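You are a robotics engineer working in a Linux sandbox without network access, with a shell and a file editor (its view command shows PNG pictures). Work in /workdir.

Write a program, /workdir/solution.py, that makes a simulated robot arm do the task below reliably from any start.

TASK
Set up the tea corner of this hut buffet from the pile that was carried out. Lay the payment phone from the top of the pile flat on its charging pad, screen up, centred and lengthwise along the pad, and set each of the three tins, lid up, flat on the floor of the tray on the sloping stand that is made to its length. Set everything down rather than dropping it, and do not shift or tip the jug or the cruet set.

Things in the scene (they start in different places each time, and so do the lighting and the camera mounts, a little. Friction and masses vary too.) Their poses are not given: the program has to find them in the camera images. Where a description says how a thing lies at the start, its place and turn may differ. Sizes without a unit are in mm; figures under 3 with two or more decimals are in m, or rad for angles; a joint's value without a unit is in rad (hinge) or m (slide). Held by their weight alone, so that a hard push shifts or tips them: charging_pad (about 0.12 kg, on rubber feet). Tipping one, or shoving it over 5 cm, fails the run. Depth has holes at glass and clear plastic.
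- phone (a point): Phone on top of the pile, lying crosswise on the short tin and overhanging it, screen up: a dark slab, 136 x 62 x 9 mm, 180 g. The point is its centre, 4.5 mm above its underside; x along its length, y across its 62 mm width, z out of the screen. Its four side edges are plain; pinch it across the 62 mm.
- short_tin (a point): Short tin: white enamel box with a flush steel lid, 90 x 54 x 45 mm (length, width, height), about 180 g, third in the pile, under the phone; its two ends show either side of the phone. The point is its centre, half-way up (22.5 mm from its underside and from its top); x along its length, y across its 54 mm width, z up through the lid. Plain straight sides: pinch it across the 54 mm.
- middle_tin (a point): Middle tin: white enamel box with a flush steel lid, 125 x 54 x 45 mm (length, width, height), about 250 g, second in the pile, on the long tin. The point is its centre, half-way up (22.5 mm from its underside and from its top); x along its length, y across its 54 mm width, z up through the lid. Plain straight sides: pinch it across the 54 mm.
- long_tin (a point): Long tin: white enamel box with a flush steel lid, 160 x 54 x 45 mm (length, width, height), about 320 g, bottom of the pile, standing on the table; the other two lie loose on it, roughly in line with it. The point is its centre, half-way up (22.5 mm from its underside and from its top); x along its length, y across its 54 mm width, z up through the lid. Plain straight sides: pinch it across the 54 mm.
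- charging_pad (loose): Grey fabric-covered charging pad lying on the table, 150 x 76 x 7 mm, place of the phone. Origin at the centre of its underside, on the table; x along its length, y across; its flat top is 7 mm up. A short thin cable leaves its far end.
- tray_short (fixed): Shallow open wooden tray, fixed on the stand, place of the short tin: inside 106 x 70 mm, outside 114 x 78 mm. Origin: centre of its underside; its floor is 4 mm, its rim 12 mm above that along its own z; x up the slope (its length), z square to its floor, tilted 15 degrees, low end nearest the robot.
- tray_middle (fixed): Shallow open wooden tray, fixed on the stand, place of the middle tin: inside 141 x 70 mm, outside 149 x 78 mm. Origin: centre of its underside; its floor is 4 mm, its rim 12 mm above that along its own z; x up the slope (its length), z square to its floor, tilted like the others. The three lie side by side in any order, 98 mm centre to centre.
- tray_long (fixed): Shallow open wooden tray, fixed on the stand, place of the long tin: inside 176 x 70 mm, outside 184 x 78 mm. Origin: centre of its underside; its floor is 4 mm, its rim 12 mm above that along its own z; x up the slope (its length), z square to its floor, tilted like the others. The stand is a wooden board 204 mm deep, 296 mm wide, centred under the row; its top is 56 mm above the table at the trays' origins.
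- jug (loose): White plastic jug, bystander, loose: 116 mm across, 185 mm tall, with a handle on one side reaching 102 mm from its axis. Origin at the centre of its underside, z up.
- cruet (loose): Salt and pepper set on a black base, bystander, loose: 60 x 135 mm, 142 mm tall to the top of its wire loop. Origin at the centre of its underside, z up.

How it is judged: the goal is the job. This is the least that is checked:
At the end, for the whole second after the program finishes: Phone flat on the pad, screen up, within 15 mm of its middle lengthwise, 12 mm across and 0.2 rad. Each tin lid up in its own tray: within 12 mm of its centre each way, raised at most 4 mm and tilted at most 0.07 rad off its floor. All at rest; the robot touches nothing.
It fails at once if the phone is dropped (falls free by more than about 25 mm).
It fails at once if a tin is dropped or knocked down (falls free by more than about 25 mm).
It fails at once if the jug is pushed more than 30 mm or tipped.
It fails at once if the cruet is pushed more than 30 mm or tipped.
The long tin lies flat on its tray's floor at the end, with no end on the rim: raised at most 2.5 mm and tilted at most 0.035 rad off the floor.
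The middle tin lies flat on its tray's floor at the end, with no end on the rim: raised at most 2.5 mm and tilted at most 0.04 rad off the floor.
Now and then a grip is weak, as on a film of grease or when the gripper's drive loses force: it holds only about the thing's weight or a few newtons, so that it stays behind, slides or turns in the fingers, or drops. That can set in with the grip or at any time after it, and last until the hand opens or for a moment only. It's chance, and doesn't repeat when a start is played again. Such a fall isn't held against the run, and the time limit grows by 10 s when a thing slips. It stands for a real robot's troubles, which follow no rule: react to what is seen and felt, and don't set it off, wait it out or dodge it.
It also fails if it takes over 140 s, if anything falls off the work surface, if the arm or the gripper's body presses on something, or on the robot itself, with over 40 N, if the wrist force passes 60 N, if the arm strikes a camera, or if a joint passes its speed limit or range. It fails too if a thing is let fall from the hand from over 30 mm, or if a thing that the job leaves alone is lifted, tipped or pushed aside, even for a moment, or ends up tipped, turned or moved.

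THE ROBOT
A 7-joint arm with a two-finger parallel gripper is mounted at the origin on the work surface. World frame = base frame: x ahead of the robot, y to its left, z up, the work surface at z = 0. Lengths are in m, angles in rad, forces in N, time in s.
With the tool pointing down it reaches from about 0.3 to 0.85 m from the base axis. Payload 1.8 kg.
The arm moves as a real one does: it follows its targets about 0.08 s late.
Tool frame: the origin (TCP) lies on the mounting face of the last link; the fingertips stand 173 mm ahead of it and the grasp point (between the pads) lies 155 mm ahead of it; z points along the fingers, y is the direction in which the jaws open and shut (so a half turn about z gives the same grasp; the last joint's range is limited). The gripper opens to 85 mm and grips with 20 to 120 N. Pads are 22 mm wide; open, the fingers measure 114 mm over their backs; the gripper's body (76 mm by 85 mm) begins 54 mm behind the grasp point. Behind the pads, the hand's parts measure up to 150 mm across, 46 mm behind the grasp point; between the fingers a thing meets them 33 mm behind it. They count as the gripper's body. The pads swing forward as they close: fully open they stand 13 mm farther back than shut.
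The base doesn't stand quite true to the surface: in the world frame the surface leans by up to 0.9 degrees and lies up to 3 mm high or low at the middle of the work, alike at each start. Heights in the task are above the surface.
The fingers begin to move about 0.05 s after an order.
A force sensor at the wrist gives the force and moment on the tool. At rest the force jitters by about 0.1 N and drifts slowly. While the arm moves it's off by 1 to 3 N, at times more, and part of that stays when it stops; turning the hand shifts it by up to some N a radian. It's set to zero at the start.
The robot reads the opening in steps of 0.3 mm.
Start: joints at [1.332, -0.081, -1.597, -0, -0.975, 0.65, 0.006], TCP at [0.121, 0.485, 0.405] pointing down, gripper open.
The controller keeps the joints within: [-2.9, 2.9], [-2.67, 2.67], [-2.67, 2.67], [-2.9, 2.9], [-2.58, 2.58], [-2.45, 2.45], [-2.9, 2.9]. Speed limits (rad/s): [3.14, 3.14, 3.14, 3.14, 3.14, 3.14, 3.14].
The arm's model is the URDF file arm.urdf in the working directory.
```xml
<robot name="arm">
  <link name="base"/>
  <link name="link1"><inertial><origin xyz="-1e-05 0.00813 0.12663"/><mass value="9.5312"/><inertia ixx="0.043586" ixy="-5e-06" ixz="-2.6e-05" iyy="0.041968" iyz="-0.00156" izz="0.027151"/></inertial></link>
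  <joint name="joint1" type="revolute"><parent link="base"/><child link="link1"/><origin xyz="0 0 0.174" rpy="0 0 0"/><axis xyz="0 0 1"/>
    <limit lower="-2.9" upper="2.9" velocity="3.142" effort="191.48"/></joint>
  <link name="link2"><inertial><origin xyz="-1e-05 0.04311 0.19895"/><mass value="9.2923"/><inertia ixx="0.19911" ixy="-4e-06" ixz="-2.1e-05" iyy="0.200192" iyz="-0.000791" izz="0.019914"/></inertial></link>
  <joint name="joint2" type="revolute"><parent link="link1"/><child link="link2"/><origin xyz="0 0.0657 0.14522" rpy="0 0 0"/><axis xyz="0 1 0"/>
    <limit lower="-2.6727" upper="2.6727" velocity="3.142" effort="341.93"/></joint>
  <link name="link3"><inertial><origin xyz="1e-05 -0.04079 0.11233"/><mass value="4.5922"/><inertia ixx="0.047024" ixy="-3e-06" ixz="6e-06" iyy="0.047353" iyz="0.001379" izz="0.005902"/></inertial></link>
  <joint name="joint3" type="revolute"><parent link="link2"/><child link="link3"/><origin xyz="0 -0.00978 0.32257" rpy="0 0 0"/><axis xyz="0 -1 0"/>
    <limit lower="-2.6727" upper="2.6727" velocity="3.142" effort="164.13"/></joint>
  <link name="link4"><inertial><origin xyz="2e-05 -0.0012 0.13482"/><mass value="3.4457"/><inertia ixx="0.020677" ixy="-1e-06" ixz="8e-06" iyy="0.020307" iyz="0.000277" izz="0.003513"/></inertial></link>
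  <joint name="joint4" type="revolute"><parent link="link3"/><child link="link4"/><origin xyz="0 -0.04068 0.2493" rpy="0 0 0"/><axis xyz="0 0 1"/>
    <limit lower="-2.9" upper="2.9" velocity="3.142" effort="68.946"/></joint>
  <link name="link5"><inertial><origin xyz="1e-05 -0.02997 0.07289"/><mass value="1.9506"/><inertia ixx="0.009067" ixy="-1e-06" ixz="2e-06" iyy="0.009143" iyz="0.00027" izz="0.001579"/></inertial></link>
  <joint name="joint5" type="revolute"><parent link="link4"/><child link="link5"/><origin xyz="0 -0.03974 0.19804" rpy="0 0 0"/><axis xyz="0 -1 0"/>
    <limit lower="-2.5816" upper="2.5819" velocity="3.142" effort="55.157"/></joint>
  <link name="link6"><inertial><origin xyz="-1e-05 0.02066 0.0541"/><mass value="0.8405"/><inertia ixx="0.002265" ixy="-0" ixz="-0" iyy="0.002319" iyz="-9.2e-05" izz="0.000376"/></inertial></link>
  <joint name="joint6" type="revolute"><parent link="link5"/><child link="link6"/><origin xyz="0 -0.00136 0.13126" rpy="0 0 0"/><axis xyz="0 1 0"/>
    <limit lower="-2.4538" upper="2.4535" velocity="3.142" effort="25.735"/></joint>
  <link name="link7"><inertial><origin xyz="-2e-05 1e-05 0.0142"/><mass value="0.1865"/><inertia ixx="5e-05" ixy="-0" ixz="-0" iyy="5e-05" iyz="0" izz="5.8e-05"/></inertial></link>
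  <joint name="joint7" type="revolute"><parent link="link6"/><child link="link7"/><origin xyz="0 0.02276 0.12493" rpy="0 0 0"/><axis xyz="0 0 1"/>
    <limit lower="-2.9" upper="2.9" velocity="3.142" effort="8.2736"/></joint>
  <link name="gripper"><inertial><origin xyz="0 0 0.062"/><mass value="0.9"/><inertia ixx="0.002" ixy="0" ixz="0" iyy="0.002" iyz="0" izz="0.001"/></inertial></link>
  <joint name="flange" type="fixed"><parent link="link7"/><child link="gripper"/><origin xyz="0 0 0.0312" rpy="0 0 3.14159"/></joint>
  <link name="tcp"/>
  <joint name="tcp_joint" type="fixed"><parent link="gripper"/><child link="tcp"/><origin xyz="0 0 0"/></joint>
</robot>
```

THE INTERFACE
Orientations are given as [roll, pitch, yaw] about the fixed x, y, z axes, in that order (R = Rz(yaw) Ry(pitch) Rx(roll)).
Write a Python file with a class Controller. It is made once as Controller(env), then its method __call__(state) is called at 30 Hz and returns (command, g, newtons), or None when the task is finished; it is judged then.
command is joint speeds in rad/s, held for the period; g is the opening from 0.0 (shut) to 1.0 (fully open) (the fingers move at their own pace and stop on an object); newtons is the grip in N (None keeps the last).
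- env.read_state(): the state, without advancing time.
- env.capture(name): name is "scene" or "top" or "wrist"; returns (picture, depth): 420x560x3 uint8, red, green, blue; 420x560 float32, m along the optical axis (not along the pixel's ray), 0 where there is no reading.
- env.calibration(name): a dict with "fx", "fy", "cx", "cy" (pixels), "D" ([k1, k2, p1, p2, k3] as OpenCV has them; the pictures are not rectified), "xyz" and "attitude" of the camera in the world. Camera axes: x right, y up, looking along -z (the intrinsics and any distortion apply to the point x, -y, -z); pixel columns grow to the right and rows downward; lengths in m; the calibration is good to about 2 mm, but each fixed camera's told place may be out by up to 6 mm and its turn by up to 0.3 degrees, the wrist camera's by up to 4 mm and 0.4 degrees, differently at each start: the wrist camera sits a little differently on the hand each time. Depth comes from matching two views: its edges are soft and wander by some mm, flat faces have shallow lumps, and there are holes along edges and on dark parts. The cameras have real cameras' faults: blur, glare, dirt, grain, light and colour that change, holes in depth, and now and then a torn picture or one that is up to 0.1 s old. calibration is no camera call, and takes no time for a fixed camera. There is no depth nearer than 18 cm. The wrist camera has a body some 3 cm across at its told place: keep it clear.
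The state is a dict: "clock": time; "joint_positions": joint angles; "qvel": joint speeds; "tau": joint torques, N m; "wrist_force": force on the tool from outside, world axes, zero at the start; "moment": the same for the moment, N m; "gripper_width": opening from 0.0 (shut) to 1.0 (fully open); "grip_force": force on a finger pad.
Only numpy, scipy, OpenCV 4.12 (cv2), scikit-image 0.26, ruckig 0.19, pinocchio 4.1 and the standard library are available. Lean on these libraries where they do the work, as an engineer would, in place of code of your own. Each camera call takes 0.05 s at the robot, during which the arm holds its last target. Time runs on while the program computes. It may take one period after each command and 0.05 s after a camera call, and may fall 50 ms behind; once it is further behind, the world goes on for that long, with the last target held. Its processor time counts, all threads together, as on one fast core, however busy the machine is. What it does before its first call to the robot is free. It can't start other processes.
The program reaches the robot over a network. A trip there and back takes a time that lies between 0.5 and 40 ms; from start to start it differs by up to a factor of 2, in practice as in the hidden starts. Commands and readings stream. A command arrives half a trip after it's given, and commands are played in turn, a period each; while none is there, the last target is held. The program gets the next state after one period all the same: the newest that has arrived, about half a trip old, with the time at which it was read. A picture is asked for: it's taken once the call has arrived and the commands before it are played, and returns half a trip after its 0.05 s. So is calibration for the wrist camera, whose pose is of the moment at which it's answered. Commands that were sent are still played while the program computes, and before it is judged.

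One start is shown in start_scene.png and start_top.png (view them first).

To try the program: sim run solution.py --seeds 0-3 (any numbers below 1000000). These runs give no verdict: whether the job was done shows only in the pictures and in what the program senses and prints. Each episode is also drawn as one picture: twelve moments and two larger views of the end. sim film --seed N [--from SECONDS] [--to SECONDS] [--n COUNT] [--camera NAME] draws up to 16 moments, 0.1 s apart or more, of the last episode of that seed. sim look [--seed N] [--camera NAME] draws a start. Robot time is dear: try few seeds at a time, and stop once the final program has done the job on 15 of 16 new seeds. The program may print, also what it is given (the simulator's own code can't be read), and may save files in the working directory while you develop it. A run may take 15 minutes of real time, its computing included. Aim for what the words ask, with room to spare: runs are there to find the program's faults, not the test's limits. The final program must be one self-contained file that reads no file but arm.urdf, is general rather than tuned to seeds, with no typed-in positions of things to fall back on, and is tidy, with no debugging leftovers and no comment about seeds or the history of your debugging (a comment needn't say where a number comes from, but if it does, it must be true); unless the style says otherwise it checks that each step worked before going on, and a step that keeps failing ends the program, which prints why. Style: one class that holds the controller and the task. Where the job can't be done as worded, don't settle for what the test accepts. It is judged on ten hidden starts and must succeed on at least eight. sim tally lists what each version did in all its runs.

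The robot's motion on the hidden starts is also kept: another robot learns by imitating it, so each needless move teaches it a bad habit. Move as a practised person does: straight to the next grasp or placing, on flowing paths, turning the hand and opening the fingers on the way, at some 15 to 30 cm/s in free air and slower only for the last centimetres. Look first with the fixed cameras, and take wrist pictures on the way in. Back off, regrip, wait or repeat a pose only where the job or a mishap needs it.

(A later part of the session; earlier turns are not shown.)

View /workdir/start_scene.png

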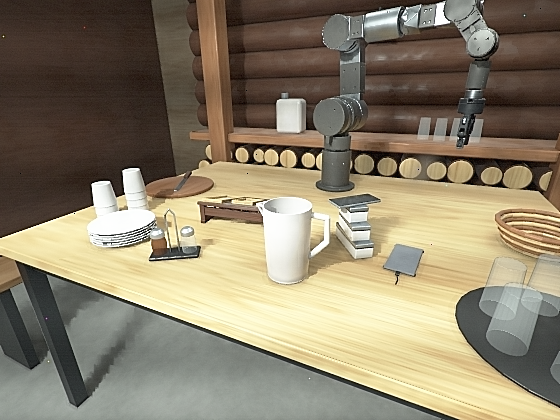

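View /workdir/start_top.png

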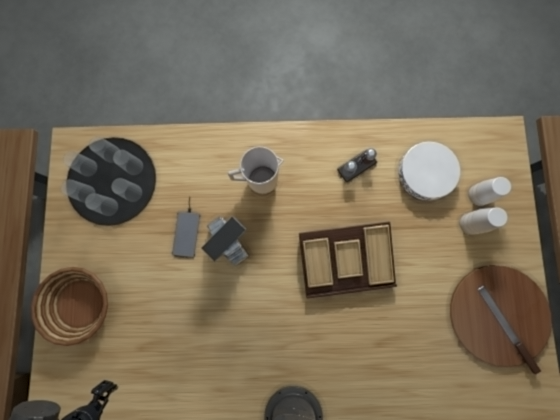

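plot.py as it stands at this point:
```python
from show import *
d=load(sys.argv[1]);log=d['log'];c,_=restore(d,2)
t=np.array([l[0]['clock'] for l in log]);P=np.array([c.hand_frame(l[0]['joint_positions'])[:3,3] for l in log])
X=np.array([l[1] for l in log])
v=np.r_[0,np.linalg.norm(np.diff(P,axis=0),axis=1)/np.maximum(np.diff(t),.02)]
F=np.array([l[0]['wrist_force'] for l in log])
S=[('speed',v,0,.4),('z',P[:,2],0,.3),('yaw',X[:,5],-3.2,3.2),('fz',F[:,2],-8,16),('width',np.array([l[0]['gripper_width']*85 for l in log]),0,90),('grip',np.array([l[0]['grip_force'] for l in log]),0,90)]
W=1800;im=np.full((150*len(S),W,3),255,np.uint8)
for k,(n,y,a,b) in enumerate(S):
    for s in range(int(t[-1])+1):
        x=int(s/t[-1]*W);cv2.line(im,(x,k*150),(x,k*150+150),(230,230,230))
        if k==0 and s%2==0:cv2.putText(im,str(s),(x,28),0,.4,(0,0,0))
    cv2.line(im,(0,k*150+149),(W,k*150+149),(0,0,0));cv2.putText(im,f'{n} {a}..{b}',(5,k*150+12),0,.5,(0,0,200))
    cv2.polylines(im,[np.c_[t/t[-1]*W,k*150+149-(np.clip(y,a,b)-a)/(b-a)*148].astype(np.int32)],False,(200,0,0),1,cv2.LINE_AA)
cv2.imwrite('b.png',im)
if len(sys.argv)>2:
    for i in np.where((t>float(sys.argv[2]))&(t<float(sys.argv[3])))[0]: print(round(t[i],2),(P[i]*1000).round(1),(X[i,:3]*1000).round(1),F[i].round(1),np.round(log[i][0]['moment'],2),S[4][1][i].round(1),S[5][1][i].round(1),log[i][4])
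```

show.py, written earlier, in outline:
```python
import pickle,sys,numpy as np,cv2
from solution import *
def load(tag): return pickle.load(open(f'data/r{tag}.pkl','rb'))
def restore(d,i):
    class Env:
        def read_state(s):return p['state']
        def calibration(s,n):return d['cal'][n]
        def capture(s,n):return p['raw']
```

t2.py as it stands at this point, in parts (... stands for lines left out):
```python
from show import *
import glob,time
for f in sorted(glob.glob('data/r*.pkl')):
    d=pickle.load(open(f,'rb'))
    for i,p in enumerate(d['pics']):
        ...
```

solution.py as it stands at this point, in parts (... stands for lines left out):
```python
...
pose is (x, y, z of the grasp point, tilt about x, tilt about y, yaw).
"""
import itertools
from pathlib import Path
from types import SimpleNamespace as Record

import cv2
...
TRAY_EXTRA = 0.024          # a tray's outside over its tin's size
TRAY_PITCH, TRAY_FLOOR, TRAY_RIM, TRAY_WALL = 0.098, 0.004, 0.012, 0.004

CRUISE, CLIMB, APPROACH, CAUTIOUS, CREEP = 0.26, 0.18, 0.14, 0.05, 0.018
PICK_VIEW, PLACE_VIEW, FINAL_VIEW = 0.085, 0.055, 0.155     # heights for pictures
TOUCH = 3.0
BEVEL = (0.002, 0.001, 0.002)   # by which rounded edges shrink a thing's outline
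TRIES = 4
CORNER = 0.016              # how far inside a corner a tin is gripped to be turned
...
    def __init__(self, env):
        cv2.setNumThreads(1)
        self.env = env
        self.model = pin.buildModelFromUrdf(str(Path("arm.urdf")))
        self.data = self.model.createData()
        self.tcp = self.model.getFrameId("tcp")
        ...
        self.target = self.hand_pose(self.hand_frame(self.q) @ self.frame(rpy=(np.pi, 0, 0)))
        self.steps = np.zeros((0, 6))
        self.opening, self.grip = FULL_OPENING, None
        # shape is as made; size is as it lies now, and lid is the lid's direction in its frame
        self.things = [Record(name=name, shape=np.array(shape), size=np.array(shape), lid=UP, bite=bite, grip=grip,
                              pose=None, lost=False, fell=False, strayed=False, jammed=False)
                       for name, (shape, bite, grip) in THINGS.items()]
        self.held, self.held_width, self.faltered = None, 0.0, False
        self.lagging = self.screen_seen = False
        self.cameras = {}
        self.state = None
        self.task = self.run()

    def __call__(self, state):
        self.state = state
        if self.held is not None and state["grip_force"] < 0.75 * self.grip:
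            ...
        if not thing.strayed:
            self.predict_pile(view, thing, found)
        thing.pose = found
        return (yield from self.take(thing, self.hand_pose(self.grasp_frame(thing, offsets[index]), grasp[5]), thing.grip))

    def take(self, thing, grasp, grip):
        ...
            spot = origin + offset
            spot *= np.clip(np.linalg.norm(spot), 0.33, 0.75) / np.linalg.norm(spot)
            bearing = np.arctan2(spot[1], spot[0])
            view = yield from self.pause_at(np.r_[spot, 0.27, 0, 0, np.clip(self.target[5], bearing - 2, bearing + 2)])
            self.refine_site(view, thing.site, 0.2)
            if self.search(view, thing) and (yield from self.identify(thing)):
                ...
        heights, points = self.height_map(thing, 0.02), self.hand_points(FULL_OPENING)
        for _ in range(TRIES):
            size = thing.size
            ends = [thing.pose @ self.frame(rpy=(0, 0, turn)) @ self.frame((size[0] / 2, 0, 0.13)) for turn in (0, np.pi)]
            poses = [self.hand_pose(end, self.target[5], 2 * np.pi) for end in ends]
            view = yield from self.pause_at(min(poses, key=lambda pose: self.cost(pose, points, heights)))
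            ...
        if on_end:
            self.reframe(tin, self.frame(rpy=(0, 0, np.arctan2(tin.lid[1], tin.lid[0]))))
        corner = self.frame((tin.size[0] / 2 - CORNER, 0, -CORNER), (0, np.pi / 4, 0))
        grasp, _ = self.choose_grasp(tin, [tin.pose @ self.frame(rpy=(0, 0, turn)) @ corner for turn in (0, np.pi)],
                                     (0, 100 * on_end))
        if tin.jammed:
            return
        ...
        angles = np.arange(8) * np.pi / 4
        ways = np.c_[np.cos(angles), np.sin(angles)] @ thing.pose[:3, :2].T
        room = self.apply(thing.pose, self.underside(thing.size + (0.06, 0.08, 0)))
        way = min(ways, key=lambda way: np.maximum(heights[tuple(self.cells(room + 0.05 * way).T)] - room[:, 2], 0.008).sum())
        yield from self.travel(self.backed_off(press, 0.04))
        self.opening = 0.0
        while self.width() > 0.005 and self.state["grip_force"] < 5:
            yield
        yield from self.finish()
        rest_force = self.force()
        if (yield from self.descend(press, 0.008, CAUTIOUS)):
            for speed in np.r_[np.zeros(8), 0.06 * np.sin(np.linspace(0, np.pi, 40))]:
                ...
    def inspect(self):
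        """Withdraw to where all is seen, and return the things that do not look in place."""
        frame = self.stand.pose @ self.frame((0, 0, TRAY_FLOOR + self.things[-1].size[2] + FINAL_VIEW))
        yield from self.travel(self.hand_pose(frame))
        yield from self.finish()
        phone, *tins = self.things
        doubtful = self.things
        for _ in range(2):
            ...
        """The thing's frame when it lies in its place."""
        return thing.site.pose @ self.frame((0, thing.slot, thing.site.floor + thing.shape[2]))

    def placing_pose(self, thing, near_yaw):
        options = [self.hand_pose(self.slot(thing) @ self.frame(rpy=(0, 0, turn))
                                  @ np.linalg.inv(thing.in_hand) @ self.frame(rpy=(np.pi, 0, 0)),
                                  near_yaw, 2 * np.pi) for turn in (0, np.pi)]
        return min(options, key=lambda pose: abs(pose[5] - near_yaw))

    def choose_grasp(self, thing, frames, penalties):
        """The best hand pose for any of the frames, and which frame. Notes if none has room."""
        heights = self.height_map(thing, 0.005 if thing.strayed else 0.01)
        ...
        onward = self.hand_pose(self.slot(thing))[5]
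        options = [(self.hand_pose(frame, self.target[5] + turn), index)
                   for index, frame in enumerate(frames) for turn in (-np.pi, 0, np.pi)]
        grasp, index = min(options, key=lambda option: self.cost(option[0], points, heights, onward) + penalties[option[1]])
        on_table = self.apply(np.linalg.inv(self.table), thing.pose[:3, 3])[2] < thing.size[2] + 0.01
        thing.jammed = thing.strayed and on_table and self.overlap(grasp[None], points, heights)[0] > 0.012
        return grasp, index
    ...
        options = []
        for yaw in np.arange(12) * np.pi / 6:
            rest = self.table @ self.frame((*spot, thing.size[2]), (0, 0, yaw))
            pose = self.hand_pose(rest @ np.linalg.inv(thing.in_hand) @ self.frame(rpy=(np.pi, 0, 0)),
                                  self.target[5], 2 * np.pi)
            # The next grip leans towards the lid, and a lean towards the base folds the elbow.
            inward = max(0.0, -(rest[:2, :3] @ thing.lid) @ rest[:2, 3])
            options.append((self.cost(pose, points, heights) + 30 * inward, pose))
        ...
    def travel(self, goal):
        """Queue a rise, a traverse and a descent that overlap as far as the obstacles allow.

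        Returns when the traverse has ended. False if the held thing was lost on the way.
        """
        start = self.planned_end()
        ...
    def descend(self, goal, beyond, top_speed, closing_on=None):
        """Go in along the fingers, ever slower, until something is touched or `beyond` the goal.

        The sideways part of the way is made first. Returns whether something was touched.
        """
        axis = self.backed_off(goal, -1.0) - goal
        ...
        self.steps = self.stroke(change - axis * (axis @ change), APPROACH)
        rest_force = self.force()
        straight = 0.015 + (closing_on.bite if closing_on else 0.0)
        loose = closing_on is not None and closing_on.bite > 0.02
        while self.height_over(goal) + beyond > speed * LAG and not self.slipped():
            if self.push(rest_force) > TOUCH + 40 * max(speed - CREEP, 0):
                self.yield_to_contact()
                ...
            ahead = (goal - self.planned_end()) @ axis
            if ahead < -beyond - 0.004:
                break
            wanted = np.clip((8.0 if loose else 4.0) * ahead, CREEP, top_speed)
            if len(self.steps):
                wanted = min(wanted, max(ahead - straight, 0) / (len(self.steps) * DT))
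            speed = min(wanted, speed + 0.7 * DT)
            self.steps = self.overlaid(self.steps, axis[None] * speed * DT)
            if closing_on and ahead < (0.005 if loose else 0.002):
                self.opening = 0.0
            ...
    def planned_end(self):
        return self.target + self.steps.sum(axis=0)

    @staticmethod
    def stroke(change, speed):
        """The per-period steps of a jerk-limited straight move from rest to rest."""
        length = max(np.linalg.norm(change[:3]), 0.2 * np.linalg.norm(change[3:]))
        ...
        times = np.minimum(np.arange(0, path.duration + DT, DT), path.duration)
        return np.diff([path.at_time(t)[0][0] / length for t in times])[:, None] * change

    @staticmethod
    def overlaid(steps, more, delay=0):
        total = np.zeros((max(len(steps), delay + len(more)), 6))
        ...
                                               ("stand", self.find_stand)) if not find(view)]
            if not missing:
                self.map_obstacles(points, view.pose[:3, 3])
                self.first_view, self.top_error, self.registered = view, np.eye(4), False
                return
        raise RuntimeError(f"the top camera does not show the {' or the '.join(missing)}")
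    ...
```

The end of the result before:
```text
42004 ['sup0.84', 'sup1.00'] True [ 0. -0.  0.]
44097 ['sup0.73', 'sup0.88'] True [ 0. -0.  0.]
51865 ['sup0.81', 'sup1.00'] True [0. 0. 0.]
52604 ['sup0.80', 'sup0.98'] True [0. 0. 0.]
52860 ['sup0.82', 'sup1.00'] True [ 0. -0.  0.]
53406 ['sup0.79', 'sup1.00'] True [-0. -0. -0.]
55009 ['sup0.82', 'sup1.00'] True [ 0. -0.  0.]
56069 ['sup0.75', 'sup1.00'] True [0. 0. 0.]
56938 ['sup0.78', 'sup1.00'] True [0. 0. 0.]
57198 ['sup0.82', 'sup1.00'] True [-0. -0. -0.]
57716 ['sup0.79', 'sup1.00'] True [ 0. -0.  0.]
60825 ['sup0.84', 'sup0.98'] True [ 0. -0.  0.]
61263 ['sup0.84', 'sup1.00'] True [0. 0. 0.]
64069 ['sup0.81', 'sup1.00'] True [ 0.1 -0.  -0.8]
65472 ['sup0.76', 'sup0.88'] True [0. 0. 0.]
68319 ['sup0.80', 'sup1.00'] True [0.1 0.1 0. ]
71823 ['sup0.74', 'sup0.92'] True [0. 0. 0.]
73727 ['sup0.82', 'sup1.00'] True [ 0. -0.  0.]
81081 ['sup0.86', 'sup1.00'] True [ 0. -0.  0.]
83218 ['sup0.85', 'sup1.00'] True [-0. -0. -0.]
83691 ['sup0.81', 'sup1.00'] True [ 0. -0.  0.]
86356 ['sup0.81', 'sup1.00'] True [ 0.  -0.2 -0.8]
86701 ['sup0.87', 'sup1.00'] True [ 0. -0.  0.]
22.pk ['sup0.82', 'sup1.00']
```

```bash
cd /workdir; python plot.py 51865; cat > path.py <<'E'
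from show import *
im=np.full((900,1500,3),255,np.uint8)
for k,tag in enumerate(sys.argv[1:]):
    d=load(tag);c,_=restore(d,2);P=np.array([c.hand_frame(l[0]['joint_positions'])[:3,3] for l in d['log']]);H=[l[4] for l in d['log']]
    ox,oy=(k%2)*750,(k//2)*450
    for a,b,h in zip(P,P[1:],H):
        f=lambda p:(int(ox+400-p[1]*750),int(oy+220-p[2]*750));g=lambda p:(int(ox+400-p[1]*750),int(oy+720-p[0]*750))
        for u in(f,g):cv2.line(im,u(a),u(b),(0,0,220) if h else (200,0,0),1,cv2.LINE_AA)
cv2.imwrite('a.png',im)
E
python path.py 51865 56069 83218 64069
```

View /workdir/a.png

View /workdir/b.png

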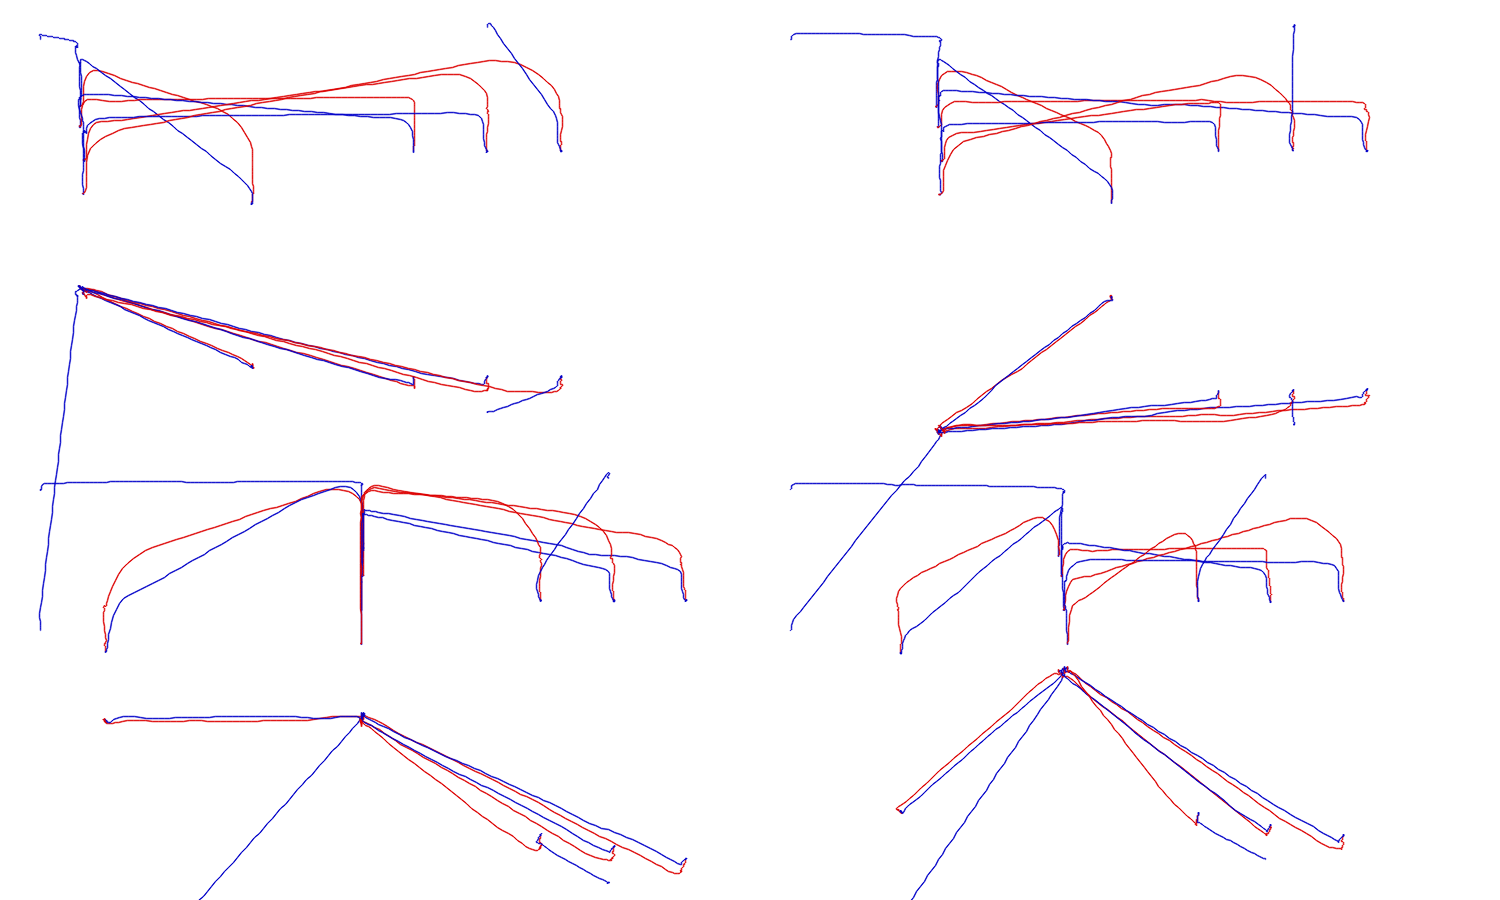

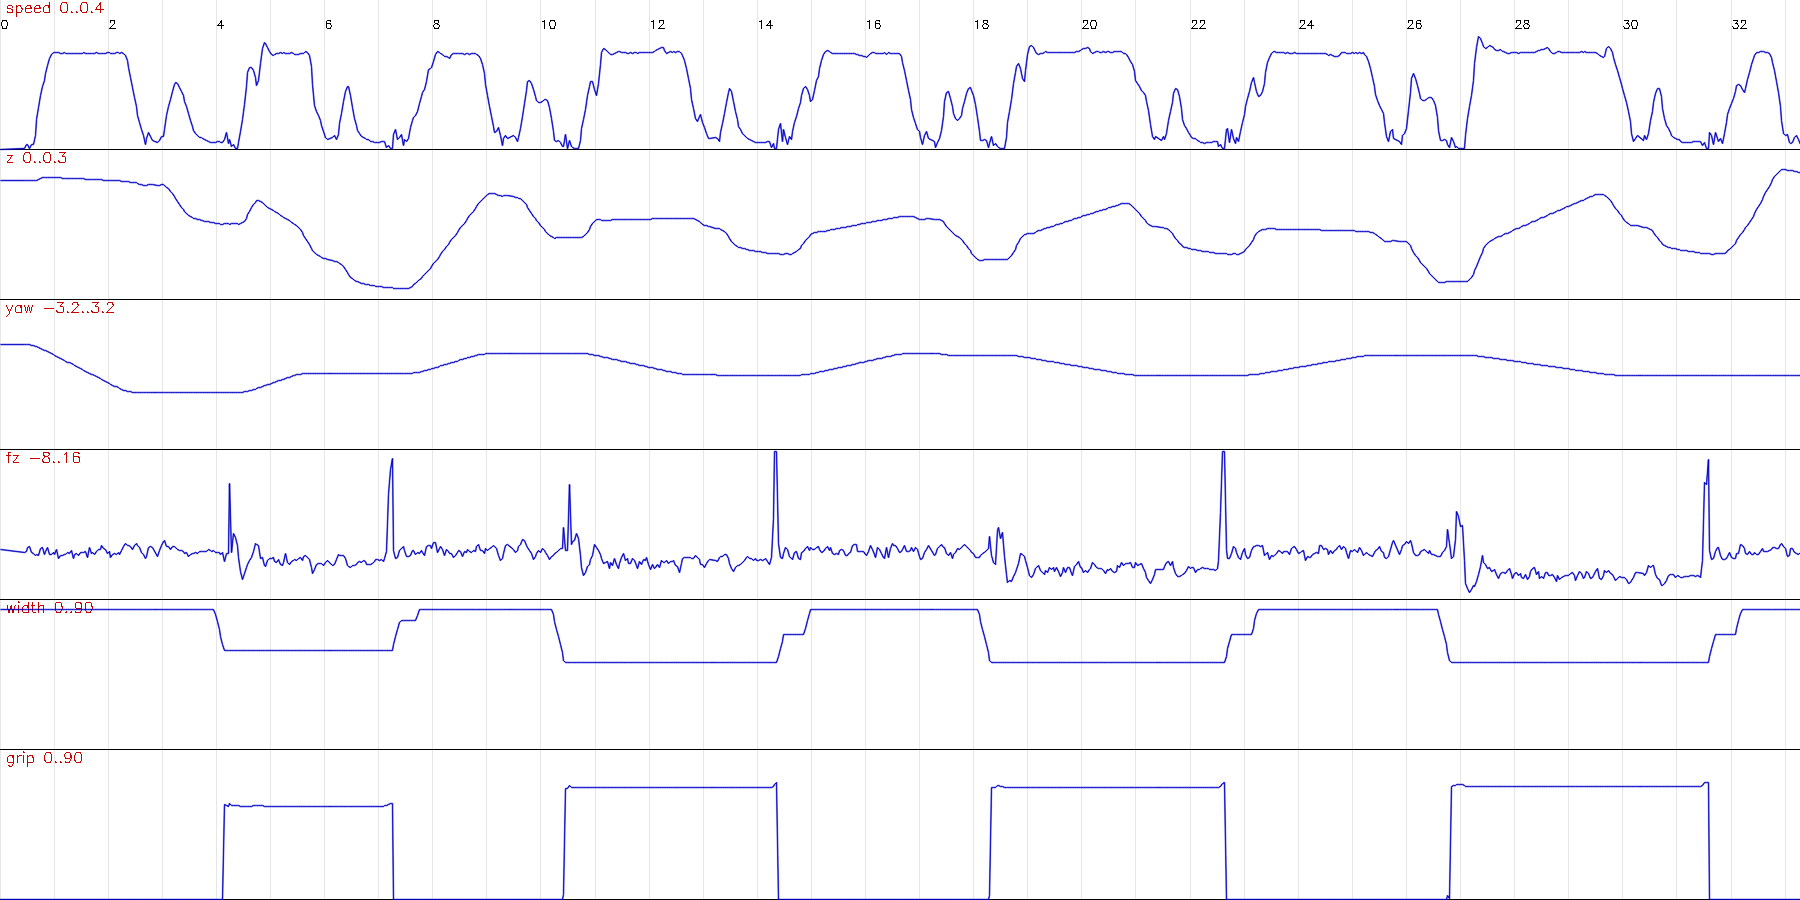

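```bash
cd /workdir; cat > clr.py <<'E'
from show import *
import glob
from scipy.spatial import cKDTree
for f in (['data/r%s.pkl'%a for a in sys.argv[1:]] or sorted(glob.glob('data/r*.pkl'))):
    d=pickle.load(open(f,'rb'));c,v=restore(d,1);c2,_=restore(d,2);c3,_=restore(d,3)
    P=c.apply(v.pose,v.points[v.points[...,2]>0])
    P=P[(P[:,2]>.05)&(P[:,2]<.22)&(P[:,0]>.6)&(np.linalg.norm(P[:,:2]-c2.things[0].pose[:2,3],axis=1)>.095)]
    P=P[~(abs(c.apply(np.linalg.inv(c2.stand.pose),P))<(.115,.16,.1)).all(1)];P=P[P[:,0]>.7];P+=(c3.table-c2.table)[:3,3]
    T=cKDTree(P);pts=c2.hand_points(.085);best=(1,)
    for l in d['log'][::3]:
        D,I=T.query(c.apply(c.hand_frame(l[0]['joint_positions']),pts));k=D.argmin()
        if D[k]<best[0]:best=(round(D[k],3),round(l[0]['clock'],1),pts[k].round(3),P[I[k]].round(2))
    if best[0]<.06:print(f[6:11],*best)
E
python clr.py; python - <<'E'
exec(open('ed.py').read())
between("        self.held, self.held_width, self.faltered = None","        self.task = self.run()",'''        self.held, self.held_width, self.faltered = None, 0.0, False
        self.lagging = False
        self.cameras, self.mount = {}, None
        self.table = self.pad = self.stand = self.fixed_heights = self.first_view = None
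        self.top_error, self.registered, self.screen_seen = np.eye(4), False, False
        self.state = None
''')
rep("self.first_view, self.top_error, self.registered = view, np.eye(4), False","self.first_view = view")
rep('''        # shape is as made; size is as it lies now, and lid is the lid's direction in its frame
''','''        # shape: as made. size: as it lies now. lid: the lid's direction in the thing's frame.
        # lost: it has to be looked for. fell: it may lie any way up. strayed: it has been looked for.
''')
rep('pin.buildModelFromUrdf(str(Path("arm.urdf")))','pin.buildModelFromUrdf("arm.urdf")');rep("from pathlib import Path\n","")
rep('''        while self.width() > 0.005 and self.state["grip_force"] < 5:
            yield
        yield from self.finish()
''','''        for _ in range(24):
            yield
''')
rep('''        return (yield from self.take(thing, self.hand_pose(self.grasp_frame(thing, offsets[index]), grasp[5]), thing.grip))''','''        grasp = self.hand_pose(self.grasp_frame(thing, offsets[index]), grasp[5])
        return (yield from self.take(thing, grasp, thing.grip))''')
rep('''            view = yield from self.pause_at(np.r_[spot, 0.27, 0, 0, np.clip(self.target[5], bearing - 2, bearing + 2)])''','''            yaw = np.clip(self.target[5], bearing - 2, bearing + 2)
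            view = yield from self.pause_at(np.r_[spot, SEARCH_VIEW, 0, 0, yaw])''')
rep('''            ends = [thing.pose @ self.frame(rpy=(0, 0, turn)) @ self.frame((size[0] / 2, 0, 0.13)) for turn in (0, np.pi)]''','''            ends = [frame @ self.frame((size[0] / 2, 0, 0.13)) for frame in self.half_turns(thing.pose)]''')
rep('''[tin.pose @ self.frame(rpy=(0, 0, turn)) @ corner for turn in (0, np.pi)],
                                     (0, 100 * on_end))''','''[frame @ corner for frame in self.half_turns(tin.pose)], (0, 100 * on_end))''')
rep('''        way = min(ways, key=lambda way: np.maximum(heights[tuple(self.cells(room + 0.05 * way).T)] - room[:, 2], 0.008).sum())
''','''        clutter = heights[tuple(self.cells(room + 0.05 * ways[:, None]).T)] - room[:, 2:]
        way = ways[np.argmin(np.maximum(clutter, 0.008).sum(axis=0))]
''')
between("    def placing_pose","    def choose_grasp",'''    def holding_pose(self, thing, pose, near_yaw):
        """The hand pose that brings the held thing to a pose."""
        frame = pose @ np.linalg.inv(thing.in_hand) @ self.frame(rpy=(np.pi, 0, 0))
        return self.hand_pose(frame, near_yaw, 2 * np.pi)

    def placing_pose(self, thing, near_yaw):
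        options = [self.holding_pose(thing, pose, near_yaw) for pose in self.half_turns(self.slot(thing))]
        return min(options, key=lambda pose: abs(pose[5] - near_yaw))

''')
rep('''            pose = self.hand_pose(rest @ np.linalg.inv(thing.in_hand) @ self.frame(rpy=(np.pi, 0, 0)),
                                  self.target[5], 2 * np.pi)
''','''            pose = self.holding_pose(thing, rest, self.target[5])
''')
rep('''        grasp, index = min(options, key=lambda option: self.cost(option[0], points, heights, onward) + penalties[option[1]])
''','''        costs = [self.cost(pose, points, heights, onward) + penalties[index] for pose, index in options]
        grasp, index = options[np.argmin(costs)]
''')
rep('''    @staticmethod
    def corners(size):''','''    def half_turns(self, frame):
        return frame, frame @ self.frame(rpy=(0, 0, np.pi))

    @staticmethod
    def corners(size):''')
rep('''CRUISE, CLIMB, APPROACH, CAUTIOUS, CREEP = 0.26, 0.18, 0.14, 0.05, 0.018
PICK_VIEW, PLACE_VIEW, FINAL_VIEW = 0.085, 0.055, 0.155     # heights for pictures
TOUCH = 3.0
''','''CRUISE, CLIMB, APPROACH, CAUTIOUS, CREEP = 0.26, 0.18, 0.14, 0.05, 0.018     # speeds
PICK_VIEW, PLACE_VIEW, FINAL_VIEW, SEARCH_VIEW = 0.085, 0.055, 0.155, 0.27  # heights for pictures
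TOUCH = 3.0                 # the force that counts as contact
''')
rep("        Returns when the traverse has ended. False if","        Returns just before the path's end. False if")
rep('''        loose = closing_on is not None and closing_on.bite > 0.02
''','''        deep_grip = closing_on is not None and closing_on.bite > 0.02   # its height need not be exact
''')
s=s.replace("if loose else","if deep_grip else")
rep('''        The sideways part of the way is made first. Returns''','''        The sideways part of the way is made first, and the fingers start to close on a thing
        that is to be gripped just before the end. Returns''')
rep('''        yield from self.travel(self.hand_pose(frame))
        yield from self.finish()
''','''        yield from self.travel(self.hand_pose(frame))
        yield from self.finish()
''')
save()
E
awk 'length>120{print FILENAME": "FNR": "length}' solution.py; sed -n '/def survey/,$p' solution.py | head -420
```

```text
52604 0.053 7.3 [ 0.099 -0.026 -0.104] [0.71 0.11 0.13]
55009 0.01 7.5 [ 0.1   -0.011 -0.105] [0.76 0.1  0.16]
57716 0.041 18.0 [ 0.02  -0.075 -0.046] [0.71 0.07 0.12]
60825 0.029 6.9 [ 0.095 -0.029 -0.107] [0.73 0.13 0.15]
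61263 0.039 25.1 [0.011 0.057 0.005] [0.71 0.07 0.15]
64069 0.035 18.6 [ 0.098 -0.029 -0.101] [0.77 0.05 0.17]
71823 0.041 27.5 [ 0.    -0.075 -0.046] [0.7  0.27 0.06]
73727 0.052 23.2 [ 0.02  -0.075 -0.046] [0.81 0.18 0.14]
81081 0.019 9.9 [ 0.097  0.005 -0.103] [0.73 0.17 0.13]
83218 0.042 29.8 [ 0.096 -0.011 -0.104] [0.73 0.09 0.14]
solution.py: 1110: 121
    def survey(self):
        for _ in range(TRIES):
            view = self.capture("top")
            points = self.apply(view.pose, view.points[view.points[..., 2] > 0])
            inside = (np.abs(points[:, :2] - WORK_CENTRE) < WORK_HALF).all(axis=1)
            self.table = self.fit_plane(points[inside][::7], self.frame((*WORK_CENTRE, 0)), (0.03, 0.012, 0.006))
            missing = [name for name, find in (("pile", self.find_pile), ("charging pad", self.find_pad),
                                               ("stand", self.find_stand)) if not find(view)]
            if not missing:
                self.map_obstacles(points, view.pose[:3, 3])
                self.first_view = view
                return
        raise RuntimeError(f"the top camera does not show the {' or the '.join(missing)}")

    def find_pile(self, view):
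        phone, *tins = self.things
        plane = self.table @ self.frame((0, 0, sum(thing.size[2] for thing in self.things)))
        _, height = self.flatten(view, plane, WORK_HALF, 0.004)
        level = cv2.morphologyEx(np.where(np.abs(height) < 0.012, 1.0, -1.0), cv2.MORPH_CLOSE, np.ones((3, 3)))
        score, offset = self.match(level, self.template(phone.size, 0.004), np.arange(0, np.pi, 0.08), 0.004)
        pose = plane @ offset
        shift, _ = self.fit_edges(view, pose, self.box_edges(view, pose, phone.size), 1,
                                  {0: 0.008, 1: 0.008, 5: 0.12})
        phone.pose = pose @ shift
        below = phone.pose @ self.frame((0, 0, -phone.size[2]), (0, 0, np.pi / 2))
        for tin in tins:
            tin.pose, below = below, below @ self.frame((0, 0, -tin.size[2]))
        return score > 0.35

    def find_pad(self, view):
        plane = self.table @ self.frame((0, 0, PAD_SIZE[2]))
        colour, height = self.flatten(view, plane, WORK_HALF, 0.004)
        warmth = np.log((colour[..., 0] + 8) / (colour[..., 2] + 8))
        tall = cv2.dilate((height > 0.025).astype(np.uint8), np.ones((3, 3))) > 0
        grey = np.where(tall, 0, np.clip((np.median(warmth) - warmth) / 0.05 - 2.2, -1, 1))
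        outline = self.template(PAD_SIZE, 0.004, 0.02)
        score, offset = self.match(np.dstack([grey, tall]), np.dstack([outline, -2 * np.maximum(outline, 0)]),
                                   np.arange(0, np.pi, 0.08), 0.004)
        pose = plane @ offset @ self.frame((0, 0, -PAD_SIZE[2]))
        self.pad = Record(pose=pose, parts=[(0.0, PAD_SIZE)], floor=PAD_SIZE[2], contrast=1, confirmed=False)
        self.things[0].site, self.things[0].slot = self.pad, 0.0
        self.fit_site(view, self.pad, {0: 0.008, 1: 0.008, 5: 0.1})
        return score > 0.5

    def find_stand(self, view):
        _, height = self.flatten(view, self.table @ self.frame((0, 0, BOARD_HEIGHT)), WORK_HALF, 0.004)
        height = self.smoothed(height, 3)
        slope_y, slope_x = np.gradient(height, 0.004)
        sloping = (np.abs(np.hypot(slope_x, slope_y) - np.tan(SLOPE)) < 0.15) & (np.abs(height) < 0.04)
        count, labels, stats, centres = cv2.connectedComponentsWithStats((sloping & (slope_x > 0)).astype(np.uint8))
        if count < 2:
            return False
        board = 1 + np.argmax(stats[1:, cv2.CC_STAT_AREA])
        centre = (centres[board] - np.array(height.shape[::-1]) // 2) * 0.004
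        yaw = np.arctan2(slope_y[labels == board].mean(), slope_x[labels == board].mean())
        tins, slots = self.things[1:], (-TRAY_PITCH, 0.0, TRAY_PITCH)
        trays = sum(self.template(tin.shape + TRAY_EXTRA, 0.003, 0.008, y, 0.19) for tin in tins for y in slots)
        for turns in (np.arange(-0.2, 0.21, 0.025), np.arange(-0.05, 0.051, 0.0125)):
            pose = self.table @ self.frame((*centre, BOARD_HEIGHT), (0, -SLOPE, yaw))
            colour, _ = self.flatten(view, pose @ self.frame((0, 0, TRAY_RIM)), (0.15, 0.2), 0.003)
            light = np.log((colour[..., 1] + 8) / (np.median(colour[..., 1]) + 8))
            moved = np.linalg.inv(self.table) @ pose @ self.match(light, trays, turns, 0.003)[1]
            centre, yaw = moved[:2, 3], np.arctan2(-moved[0, 1], moved[1, 1])
        fits = []
        for order in itertools.permutations(tins):
            stand = Record(pose=self.table @ self.frame((*centre, BOARD_HEIGHT), (0, -SLOPE, yaw)),
                           parts=[(y, (*tin.shape[:2] + TRAY_EXTRA, TRAY_RIM)) for y, tin in zip(slots, order)],
                           floor=TRAY_FLOOR, contrast=-1, confirmed=False)
            fits.append((self.fit_site(view, stand, {0: 0.012, 1: 0.006, 5: 0.03}), stand, order))
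        support, self.stand, order = max(fits, key=lambda fit: fit[0])
        for y, tin in zip(slots, order):
            tin.site, tin.slot = self.stand, y
        return support > 0.5

    def map_obstacles(self, points, eye):
        """The height map of all that stays: bystanders get room for parts too thin for the depth."""
        top = self.things[0].pose[:3, 3]
        at_top = eye + (points - eye) * ((top[2] - eye[2]) / (points[:, 2:] - eye[2]))
        pile = np.minimum(*(np.linalg.norm((p - top)[:, :2], axis=1) for p in (points, at_top))) < 0.1
        robot = (points[:, 0] < 0.25) | (points[:, 2] > 0.24)
        points = points[~robot & ~(pile & (points[:, 2] < 0.16))]
        on_stand = (np.abs(self.apply(np.linalg.inv(self.stand.pose), points)[:, :2])
                    < np.array(BOARD_SIZE) / 2 + 0.01).all(axis=1)
        tops = points[:, 2] + np.where(~on_stand & (points[:, 2] > 0.07), 0.02, 0.0)
        self.fixed_heights = np.zeros(MAP_SHAPE, np.float32)
        np.maximum.at(self.fixed_heights, tuple(self.cells(points).T), tops)

    def register(self, error):
        """Move the top camera's layout by its error, as the wrist camera shows it."""
        self.top_error = self.frame(error)
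        self.table = self.top_error @ self.table
        for part in (*self.things, self.pad, self.stand):
            part.pose = self.top_error @ part.pose
        cells = np.rint(error[:2] / CELL).astype(int)
        self.fixed_heights = np.roll(self.fixed_heights, cells, axis=(0, 1)) + np.float32(error[2])
        self.registered = True

    # ---------------------------------------------------------------- close looks, from the wrist camera

    def calibrate_wrist(self):
        """Find where the camera really sits on the hand from the open fingertips in its picture."""
        told = self.camera_frame(self.env.calibration("wrist"))
        self.state = self.env.read_state()
        self.mount = np.linalg.inv(self.hand_frame()) @ told
        y, z = self.width() / 2 + 0.0005, self.fingertips(self.width())
        edges = []
        for side in (-1, 1):    # a pad's outline between its rounded corners: tip, back, front
            edges += [((0.006, side * y, z), (-0.005, side * y, z), (0, -side, 0)),
                      ((-0.0105, side * y, z - 0.006), (-0.0105, side * y, z - 0.015), (0, -side, 0)),
                      ((0.009, side * (y + 0.001), z), (0.009, side * (y + 0.007), z), (0, 0, 1))]
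        for _ in range(TRIES):
            view = self.capture("wrist")
            shift = np.eye(4)
            for reach in (0.005, 0.002):
                more, support = self.fit_edges(view, view.hand @ shift, edges, 1, {0: reach, 1: reach, 2: 0.005},
                                               spacing=0.0005)
                shift = shift @ more
            if support > 0.6:
                self.mount = np.linalg.inv(shift) @ self.mount
                return
        raise RuntimeError("the wrist camera does not show the fingertips")

    def locate(self, view, size, guess, reach=0.03, turn=0.45, shown=0.3):
        """The frame of an upper face of the given size near a guess, or None."""
        points = self.apply(view.pose, view.points[::3, ::3].reshape(-1, 3))
        local = self.apply(np.linalg.inv(guess), points)
        near = (np.abs(local) < (size[0] / 2, size[1] / 2, 0.018)).all(axis=1)
        if near.sum() < 40:
            return None
        plane = self.fit_plane(points[near], guess, (0.004, 0.003, 0.002))
        if plane[:3, 2] @ self.table[:3, 2] > np.cos(0.03):
            plane = self.levelled(plane, self.table[:3, 2])
        pose = self.match_face(view, size, plane, 0.003, reach, np.arange(-turn, turn + 0.01, 0.075))
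        pose = self.match_face(view, size, pose, 0.001, 0.005, np.arange(-0.045, 0.046, 0.015))
        level = self.face_map(view, pose, size[:2] / 2 + 0.008, 0.002)
        x, y = (np.abs(np.arange(n) - n // 2) * 0.002 - s / 2 for n, s in zip(level.shape[::-1], size))
        outside = np.maximum(x[None, :], y[:, None])
        face, around = level[outside < -0.002], level[outside > 0.003]
        fits = np.mean(face > 0) > shown and np.mean(face < 0) < 0.05 and np.mean(around > 0) < 0.1
        return pose if fits else None

    def face_map(self, view, plane, half, cell, tolerance=0.0045):
        """+1 where the depth lies in the plane, -1 where it lies below, 0 where hidden or unknown."""
        _, height = self.flatten(view, plane, half, cell)
        return (np.abs(height) <= tolerance).astype(np.float32) - (height < -tolerance)

    def match_face(self, view, size, plane, cell, reach, turns):
        template = self.template(size, cell, 0.008)
        half = len(template) // 2 * cell + reach
        level = self.face_map(view, plane, (half, half), cell)
        return plane @ self.match(level, template, turns, cell, inner=True)[1]

    def predict_pile(self, view, thing, found):
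        """Update the tins under a thing just located: in line with a tin, or by the ends the phone leaves bare."""
        rest = [tin for tin in self.things[self.things.index(thing) + 1:] if not tin.strayed]
        pose = found @ self.frame((0, 0, -thing.size[2]))
        if rest and thing is self.things[0]:
            pose = self.match_face(view, rest[0].size, pose @ self.frame(rpy=(0, 0, np.pi / 2)),
                                   0.002, 0.02, np.arange(-0.4, 0.41, 0.05))
        for tin in rest:
            tin.pose, pose = pose, pose @ self.frame((0, 0, -tin.size[2]))

    def search(self, view, thing):
        """Look through the whole view for any face of the thing, and note its pose and how it lies."""
        length, width, height = thing.shape
        sizes = np.array([(length, width, height), (length, height, width), (width, height, length)])
        others = [other for other in self.things if other is not thing]
        found = []
        for guess, extent in self.flat_patches(view):
            for size in sizes[sizes[:, 1] > 0.02]:
                if not 0.5 * size[0] < extent[0] < size[0] + 0.02 or extent[1] > size[1] + 0.015:
                    continue
                pose = self.locate(view, size, guess, turn=0.15, shown=0.5)
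                if pose is None or any(self.lies_on(pose, other) for other in others):
                    continue
                lowest = self.apply(np.linalg.inv(self.table) @ pose, self.corners(size))[:, 2].min()
                if lowest > -0.007:
                    level = self.face_map(view, pose, size[:2] / 2, 0.001, 0.003)
                    found.append((level.mean() + 0.1 * (lowest < 0.005), pose, size))
        if found:
            _, thing.pose, size = max(found, key=lambda candidate: candidate[0])
            thing.fell |= not (size == thing.size).all() or thing.lid @ UP < 0.5
            thing.size, thing.strayed = size, True
        return bool(found)

    def lid_direction(self, view, tin):
        """Which way a tin's lid faces, from the dark band that it makes round the white box."""
        def shades(plane):
            colour, _ = self.flatten(view, plane, (0.018, 0.03), 0.0005)
            return np.linspace(-0.03, 0.03, len(colour)), colour.mean(axis=(1, 2)) + 8

        if tin.size[2] != tin.shape[2]:
            y, shade = shades(tin.pose)
            left, right = (shade[np.abs(y - centre) < 0.005].min() for centre in (0.016, -0.016))
            return np.array([0.0, 1.0 if left < right else -1.0, 0.0])
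        side = np.sign(self.apply(np.linalg.inv(tin.pose), view.pose[:3, 3])[0])
        end = self.frame((side * tin.size[0] / 2, 0, -tin.size[2] / 2), (np.pi / 2, 0, side * np.pi / 2))
        y, shade = shades(tin.pose @ end)
        banded = (shade[y > 0] / np.maximum.accumulate(shade[y > 0])).min() < 0.9
        too_dark_for_white = np.median(shades(tin.pose)[1]) < 0.9 * np.median(view.colour[..., 1])
        return UP if banded or too_dark_for_white else -UP

    def lies_on(self, pose, thing):
        """Whether a frame's origin is part of a thing's upper face."""
        offset = self.apply(np.linalg.inv(thing.pose), pose[:3, 3])
        return (np.abs(offset) < (thing.size[0] / 2, 0.02, 0.005)).all()

    def flat_patches(self, view):
        """The flat, upward patches above the table: a frame on each and its two extents."""
        depth = self.smoothed(np.where(view.points[..., 2] > 0, view.points[..., 2], np.nan), 2.0)[::2, ::2]
        points = self.apply(view.pose, self.cameras["wrist"].rays[::2, ::2] * depth[..., None])
        normals = np.cross(*np.gradient(points, axis=(0, 1)))
        normals /= np.linalg.norm(normals, axis=2, keepdims=True) + 1e-12
        bend = np.linalg.norm(normals - cv2.blur(normals, (5, 5)), axis=2)
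        raised = self.apply(np.linalg.inv(self.table), points)[..., 2] > 0.005
        flat = (bend < 0.15) & (normals[..., 2] > 0.65) & raised & (depth > 0.15)
        count, labels = cv2.connectedComponents(cv2.erode(flat.astype(np.uint8), np.ones((2, 2))), connectivity=4)
        for label in np.nonzero(np.bincount(labels.ravel(), minlength=count)[1:] > 150)[0] + 1:
            patch = points[labels == label]
            normal = np.median(normals[labels == label], axis=0)
            plane = self.fit_plane(patch, self.levelled(self.frame(patch.mean(axis=0)), normal), (0.005, 0.002))
            local = self.apply(np.linalg.inv(plane), patch)
            centre, extent, angle = cv2.minAreaRect(1000 * local[np.abs(local[:, 2]) < 0.004, :2].astype(np.float32))
            yaw = np.radians(angle + (90 if extent[1] > extent[0] else 0))
            yield plane @ self.frame((*np.divide(centre, 1000), 0), (0, 0, yaw)), np.sort(extent)[::-1] / 1000

    def new_seat(self, view, thing):
        """The held thing's frame in the hand if it has slid or turned between the fingers, else None.

        It is too near to have depth, so it shows as a hole whose right border in each row
        tells how far off its side is. The left border is in the second view's shadow.
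        """
        fingertip = self.project(view, self.apply(view.hand, np.array([0.011, 0, self.fingertips(self.width())])))
        rows, middle = np.arange(2, int(fingertip[1]) - 8, 3), int(fingertip[0])
        border = np.argmax(view.points[rows, middle:, 2] > 0, axis=1)
        eye = self.mount[:3, 3]
        rays = self.cameras["wrist"].rays[rows, middle] @ self.mount[:3, :3].T
        length, width, height = thing.size - BEVEL

        def misfit(seats):
            x, z, pitch = seats.T[:, :, None].astype(np.float32)
            near, far = 0.0, np.inf
            for (a, b), middle_at, span in (((np.cos(pitch), np.sin(pitch)), 0, length),
                                            ((-np.sin(pitch), np.cos(pitch)), thing.size[2] / 2, height)):
                start = a * (eye[0] - x) + b * (eye[2] - z) - middle_at
                rate = a * rays[:, 0] + b * rays[:, 2] + 1e-9
                near = np.maximum(near, -start / rate - span / 2 / np.abs(rate))
                far = np.minimum(far, -start / rate + span / 2 / np.abs(rate))
            column = view.matrix[0, 0] * (width / 2 - eye[1]) / np.maximum(near, 0.02) + view.matrix[0, 2]
            return np.minimum(np.abs(np.where(near < far, column - middle, 0) - border), 8).mean(axis=1)

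        def best(centre, spans, counts):
            seats = centre + np.array(list(itertools.product(*map(np.linspace, np.negative(spans), spans, counts))))
            errors = misfit(seats)
            return seats[np.argmin(errors)], errors.min()

        before = np.array([*thing.in_hand[[0, 2], 3], np.arcsin(thing.in_hand[2, 0])])
        _, error = best(before, (0.003, 0.004, 0.04), (5, 5, 5))
        seat, _ = best(before + (0, 0.01, 0), (0.021, 0.018, 0.8), (15, 10, 21))
        seat, seat_error = best(seat, (0.003, 0.004, 0.08), (7, 7, 9))
        if error < 0.3 + 1.2 * seat_error:
            return None
        return self.frame((seat[0], 0, seat[1]), (np.pi, -seat[2], 0))

    def refine_site(self, view, site, least_score):
        """Correct the pad's or the stand's pose by its relief in the depth, then by its edges in colour."""
        points = self.apply(np.linalg.inv(site.pose) @ view.pose, view.points[::4, ::4].reshape(-1, 3))
        points = points[(np.abs(points[:, :2]) < np.array(BOARD_SIZE) / 2).all(axis=1)]
        for y, size in site.parts:
            points[(np.abs(points[:, :2] - (0, y)) < np.array(size[:2]) / 2).all(axis=1), 2] -= site.floor
        errors = points[np.abs(points[:, 2]) < 0.012, 2]
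        if len(errors) < 200:
            return
        pose = site.pose @ self.frame((0, 0, np.median(errors)))
        cell = 0.0015
        level = self.face_map(view, pose @ self.frame((0, 0, site.parts[0][1][2])), (0.175, 0.175), cell, 0.0035)
        score, offset = self.match(level, self.relief(site, cell, 0.16), (0.0, -0.012, 0.012), cell, inner=True)
        if score < least_score:
            return
        well_seen = score > 0.2
        site.pose = pose @ offset if well_seen or not site.confirmed else pose
        site.confirmed |= well_seen and site is self.stand
        self.fit_site(view, site, {0: 0.002, 1: 0.002, 5: 0.01}, self.hidden(view, self.things))

    def relief(self, site, cell, half):
        """A filter for the highest level of a site: the pad's top, or the trays' rims."""
        def drawn(grown):
            return sum(self.rectangle(np.add(size, 2 * grown), cell, y, half) for y, size in site.parts)

        top = drawn(0.0) if site is self.pad else drawn(0.0) - drawn(-TRAY_WALL)
        return top / top.sum()

    def fit_site(self, view, site, ranges, hidden=None):
        edges = []
        for y, size in site.parts:
            top = self.frame((0, y, size[2]))
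            edges += [(a + top[:3, 3], b + top[:3, 3], out)
                      for a, b, out in self.box_edges(view, site.pose @ top, size, upper_only=hidden is not None)]
        shift, support = self.fit_edges(view, site.pose, edges, site.contrast, ranges, hidden)
        if support > 0.5:
            site.pose = site.pose @ shift
        return support

    def hidden(self, view, things):
        """The pixels that the hand and the given things cover."""
        y, z = self.width() / 2, self.fingertips(self.width())
        boxes = [(view.hand @ self.frame((0, 0, -0.03)), (0.06, 0.16, 0.03))]
        for side in (-1, 1):
            boxes += [(view.hand @ self.frame((0, side * (y + 0.008), z)), (0.024, 0.018, 0.05)),
                      (view.hand @ self.frame((0, side * (y + 0.022), z - 0.03)), (0.04, 0.04, 0.03))]
        boxes += [(view.hand @ thing.in_hand if thing is self.held else thing.pose, thing.size) for thing in things]
        mask = np.zeros(view.points.shape[:2], np.uint8)
        for pose, size in boxes:
            corners = self.apply(pose, self.corners(size))
            if (self.apply(np.linalg.inv(view.pose), corners)[:, 2] > 0.02).all():
                cv2.fillConvexPoly(mask, cv2.convexHull(self.project(view, corners).astype(np.int32)), 1)
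        return cv2.dilate(mask, np.ones((9, 9), np.uint8))

    # ---------------------------------------------------------------- pictures

    def capture(self, name):
        """An undistorted view: colour, points in the camera's frame, and the camera's pose."""
        if name not in self.cameras:
            told = self.env.calibration(name)
            matrix = np.array([[told["fx"], 0, told["cx"]], [0, told["fy"], told["cy"]], [0, 0, 1]])
            rows, columns = np.mgrid[:420, :560]
            rays = np.dstack([columns, rows, np.ones_like(rows)]) @ np.linalg.inv(matrix).T
            maps = cv2.initUndistortRectifyMap(matrix, np.array(told["D"]), None, matrix, (560, 420), cv2.CV_32FC1)
            self.cameras[name] = Record(matrix=matrix, rays=rays.astype(np.float32), maps=maps,
                                        pose=self.camera_frame(told))
        camera = self.cameras[name]
        before = np.array(self.state["joint_positions"])
        picture, depth = self.env.capture(name)
        self.state = self.env.read_state()
        hand = self.hand_frame((before + self.state["joint_positions"]) / 2)
        return Record(matrix=camera.matrix, hand=hand,
                      pose=hand @ self.mount if name == "wrist" else camera.pose,
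                      colour=cv2.remap(picture, *camera.maps, cv2.INTER_LINEAR).astype(np.float32),
                      points=camera.rays * cv2.remap(depth, *camera.maps, cv2.INTER_NEAREST)[..., None])

    def camera_frame(self, told):
        return self.frame(told["xyz"], told["attitude"]) @ self.frame(rpy=(np.pi, 0, 0))

    def project(self, view, points):
        pixels = self.apply(np.linalg.inv(view.pose), points) @ view.matrix.T
        return pixels[..., :2] / pixels[..., 2:]

    @staticmethod
    def flatten(view, plane, half, cell):
        """The view drawn onto a plane's grid: its colour, and the height seen over each cell."""
        columns, rows = (2 * round(h / cell) + 1 for h in half)
        relative = (np.linalg.inv(view.pose) @ plane).astype(np.float32)
        grid = np.array([[cell, 0, -cell * (columns // 2)], [0, cell, -cell * (rows // 2)], [0, 0, 1]])
        warp = view.matrix @ relative[:3, [0, 1, 3]] @ grid
        colour = cv2.warpPerspective(view.colour, warp, (columns, rows), borderMode=cv2.BORDER_REPLICATE,
                                     flags=cv2.INTER_LINEAR | cv2.WARP_INVERSE_MAP)
        points = cv2.warpPerspective(view.points, warp, (columns, rows),
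                                     flags=cv2.INTER_NEAREST | cv2.WARP_INVERSE_MAP)
        return colour, np.where(points[..., 2] > 0, (points - relative[:3, 3]) @ relative[:3, 2], np.nan)

    @staticmethod
    def smoothed(values, sigma):
        """Gaussian smoothing that bridges holes (NaN)."""
        known = cv2.GaussianBlur(np.isfinite(values).astype(np.float32), (0, 0), sigma)
        return cv2.GaussianBlur(np.nan_to_num(values), (0, 0), sigma) / (known + 1e-6)

    @staticmethod
    def rectangle(size, cell, shift, half):
        """A rectangle, shifted along y, drawn with soft edges on a square grid."""
        axis = np.arange(-round(half / cell), round(half / cell) + 1) * cell
        x, y = (np.clip((s / 2 - np.abs(axis - c)) / cell + 0.5, 0, 1) for s, c in zip(size, (0, shift)))
        return np.outer(y, x).astype(np.float32)

    def template(self, size, cell, border=0.012, shift=0.0, half=None):
        """A filter for half the difference between a rectangle's mean and that of its border."""
        half = half or np.hypot(*size[:2]) / 2 + 1.5 * border
        inside = self.rectangle(size, cell, shift, half)
        around = self.rectangle(np.add(size, 2 * border), cell, shift, half) - inside
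        return (inside / inside.sum() - around / around.sum()) / 2

    def match(self, feature, template, turns, cell, inner=False):
        """The best score of a turned template on a grid, and its frame from the grid's centre."""
        middle = len(template) // 2
        feature = feature.astype(np.float32)
        if not inner:
            feature = cv2.copyMakeBorder(feature, *[middle] * 4, cv2.BORDER_CONSTANT)
        best = -np.inf, None
        for turn in turns:
            warp = cv2.getRotationMatrix2D((middle, middle), -np.degrees(turn), 1)
            scores = cv2.matchTemplate(feature, cv2.warpAffine(template, warp, template.shape[:2]), cv2.TM_CCORR)
            _, score, _, at = cv2.minMaxLoc(scores)
            if score > best[0]:
                best = score, self.frame((*(at - np.array(scores.shape[::-1]) // 2) * cell, 0), (0, 0, turn))
        return best

    def box_edges(self, view, pose, size, upper_only=False):
        """A box's outline as the camera sees it: (start, end, outward) in the box's frame."""
        eye = self.apply(np.linalg.inv(pose), view.pose[:3, 3])
        edges = []
        for axis, side in itertools.product((0, 1), (-1, 1)):
            out, along = side * np.eye(3)[axis], np.eye(3)[1 - axis] * (size[1 - axis] / 2 - 0.004)
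            side_shown = (eye @ out - size[axis] / 2) * size[2] / eye[2]
            if upper_only and side_shown > 0.0015:
                continue
            middle = out * size[axis] / 2 - (0, 0, size[2] if side_shown > 0.0015 else 0)
            edges.append((middle - along, middle + along, out))
        return edges

    def fit_edges(self, view, pose, edges, contrast, ranges, hidden=None, spacing=0.003):
        """Move a frame so that its edges lie on the picture's.

        contrast is +1 if the outside is lighter, -1 if darker, 0 for any change of colour.
        ranges maps a twist's component (x, y, z, roll, pitch, yaw) to how far to search.
        Returns the move, in the frame itself, and the share of the edges that it explains.
        """
        points, along, outward = [], [], []
        for a, b, out in edges:
            count = int(np.linalg.norm(np.subtract(b, a)) / spacing) + 1
            points += list(np.linspace(a, b, count))
            along += [np.subtract(b, a)] * count
```

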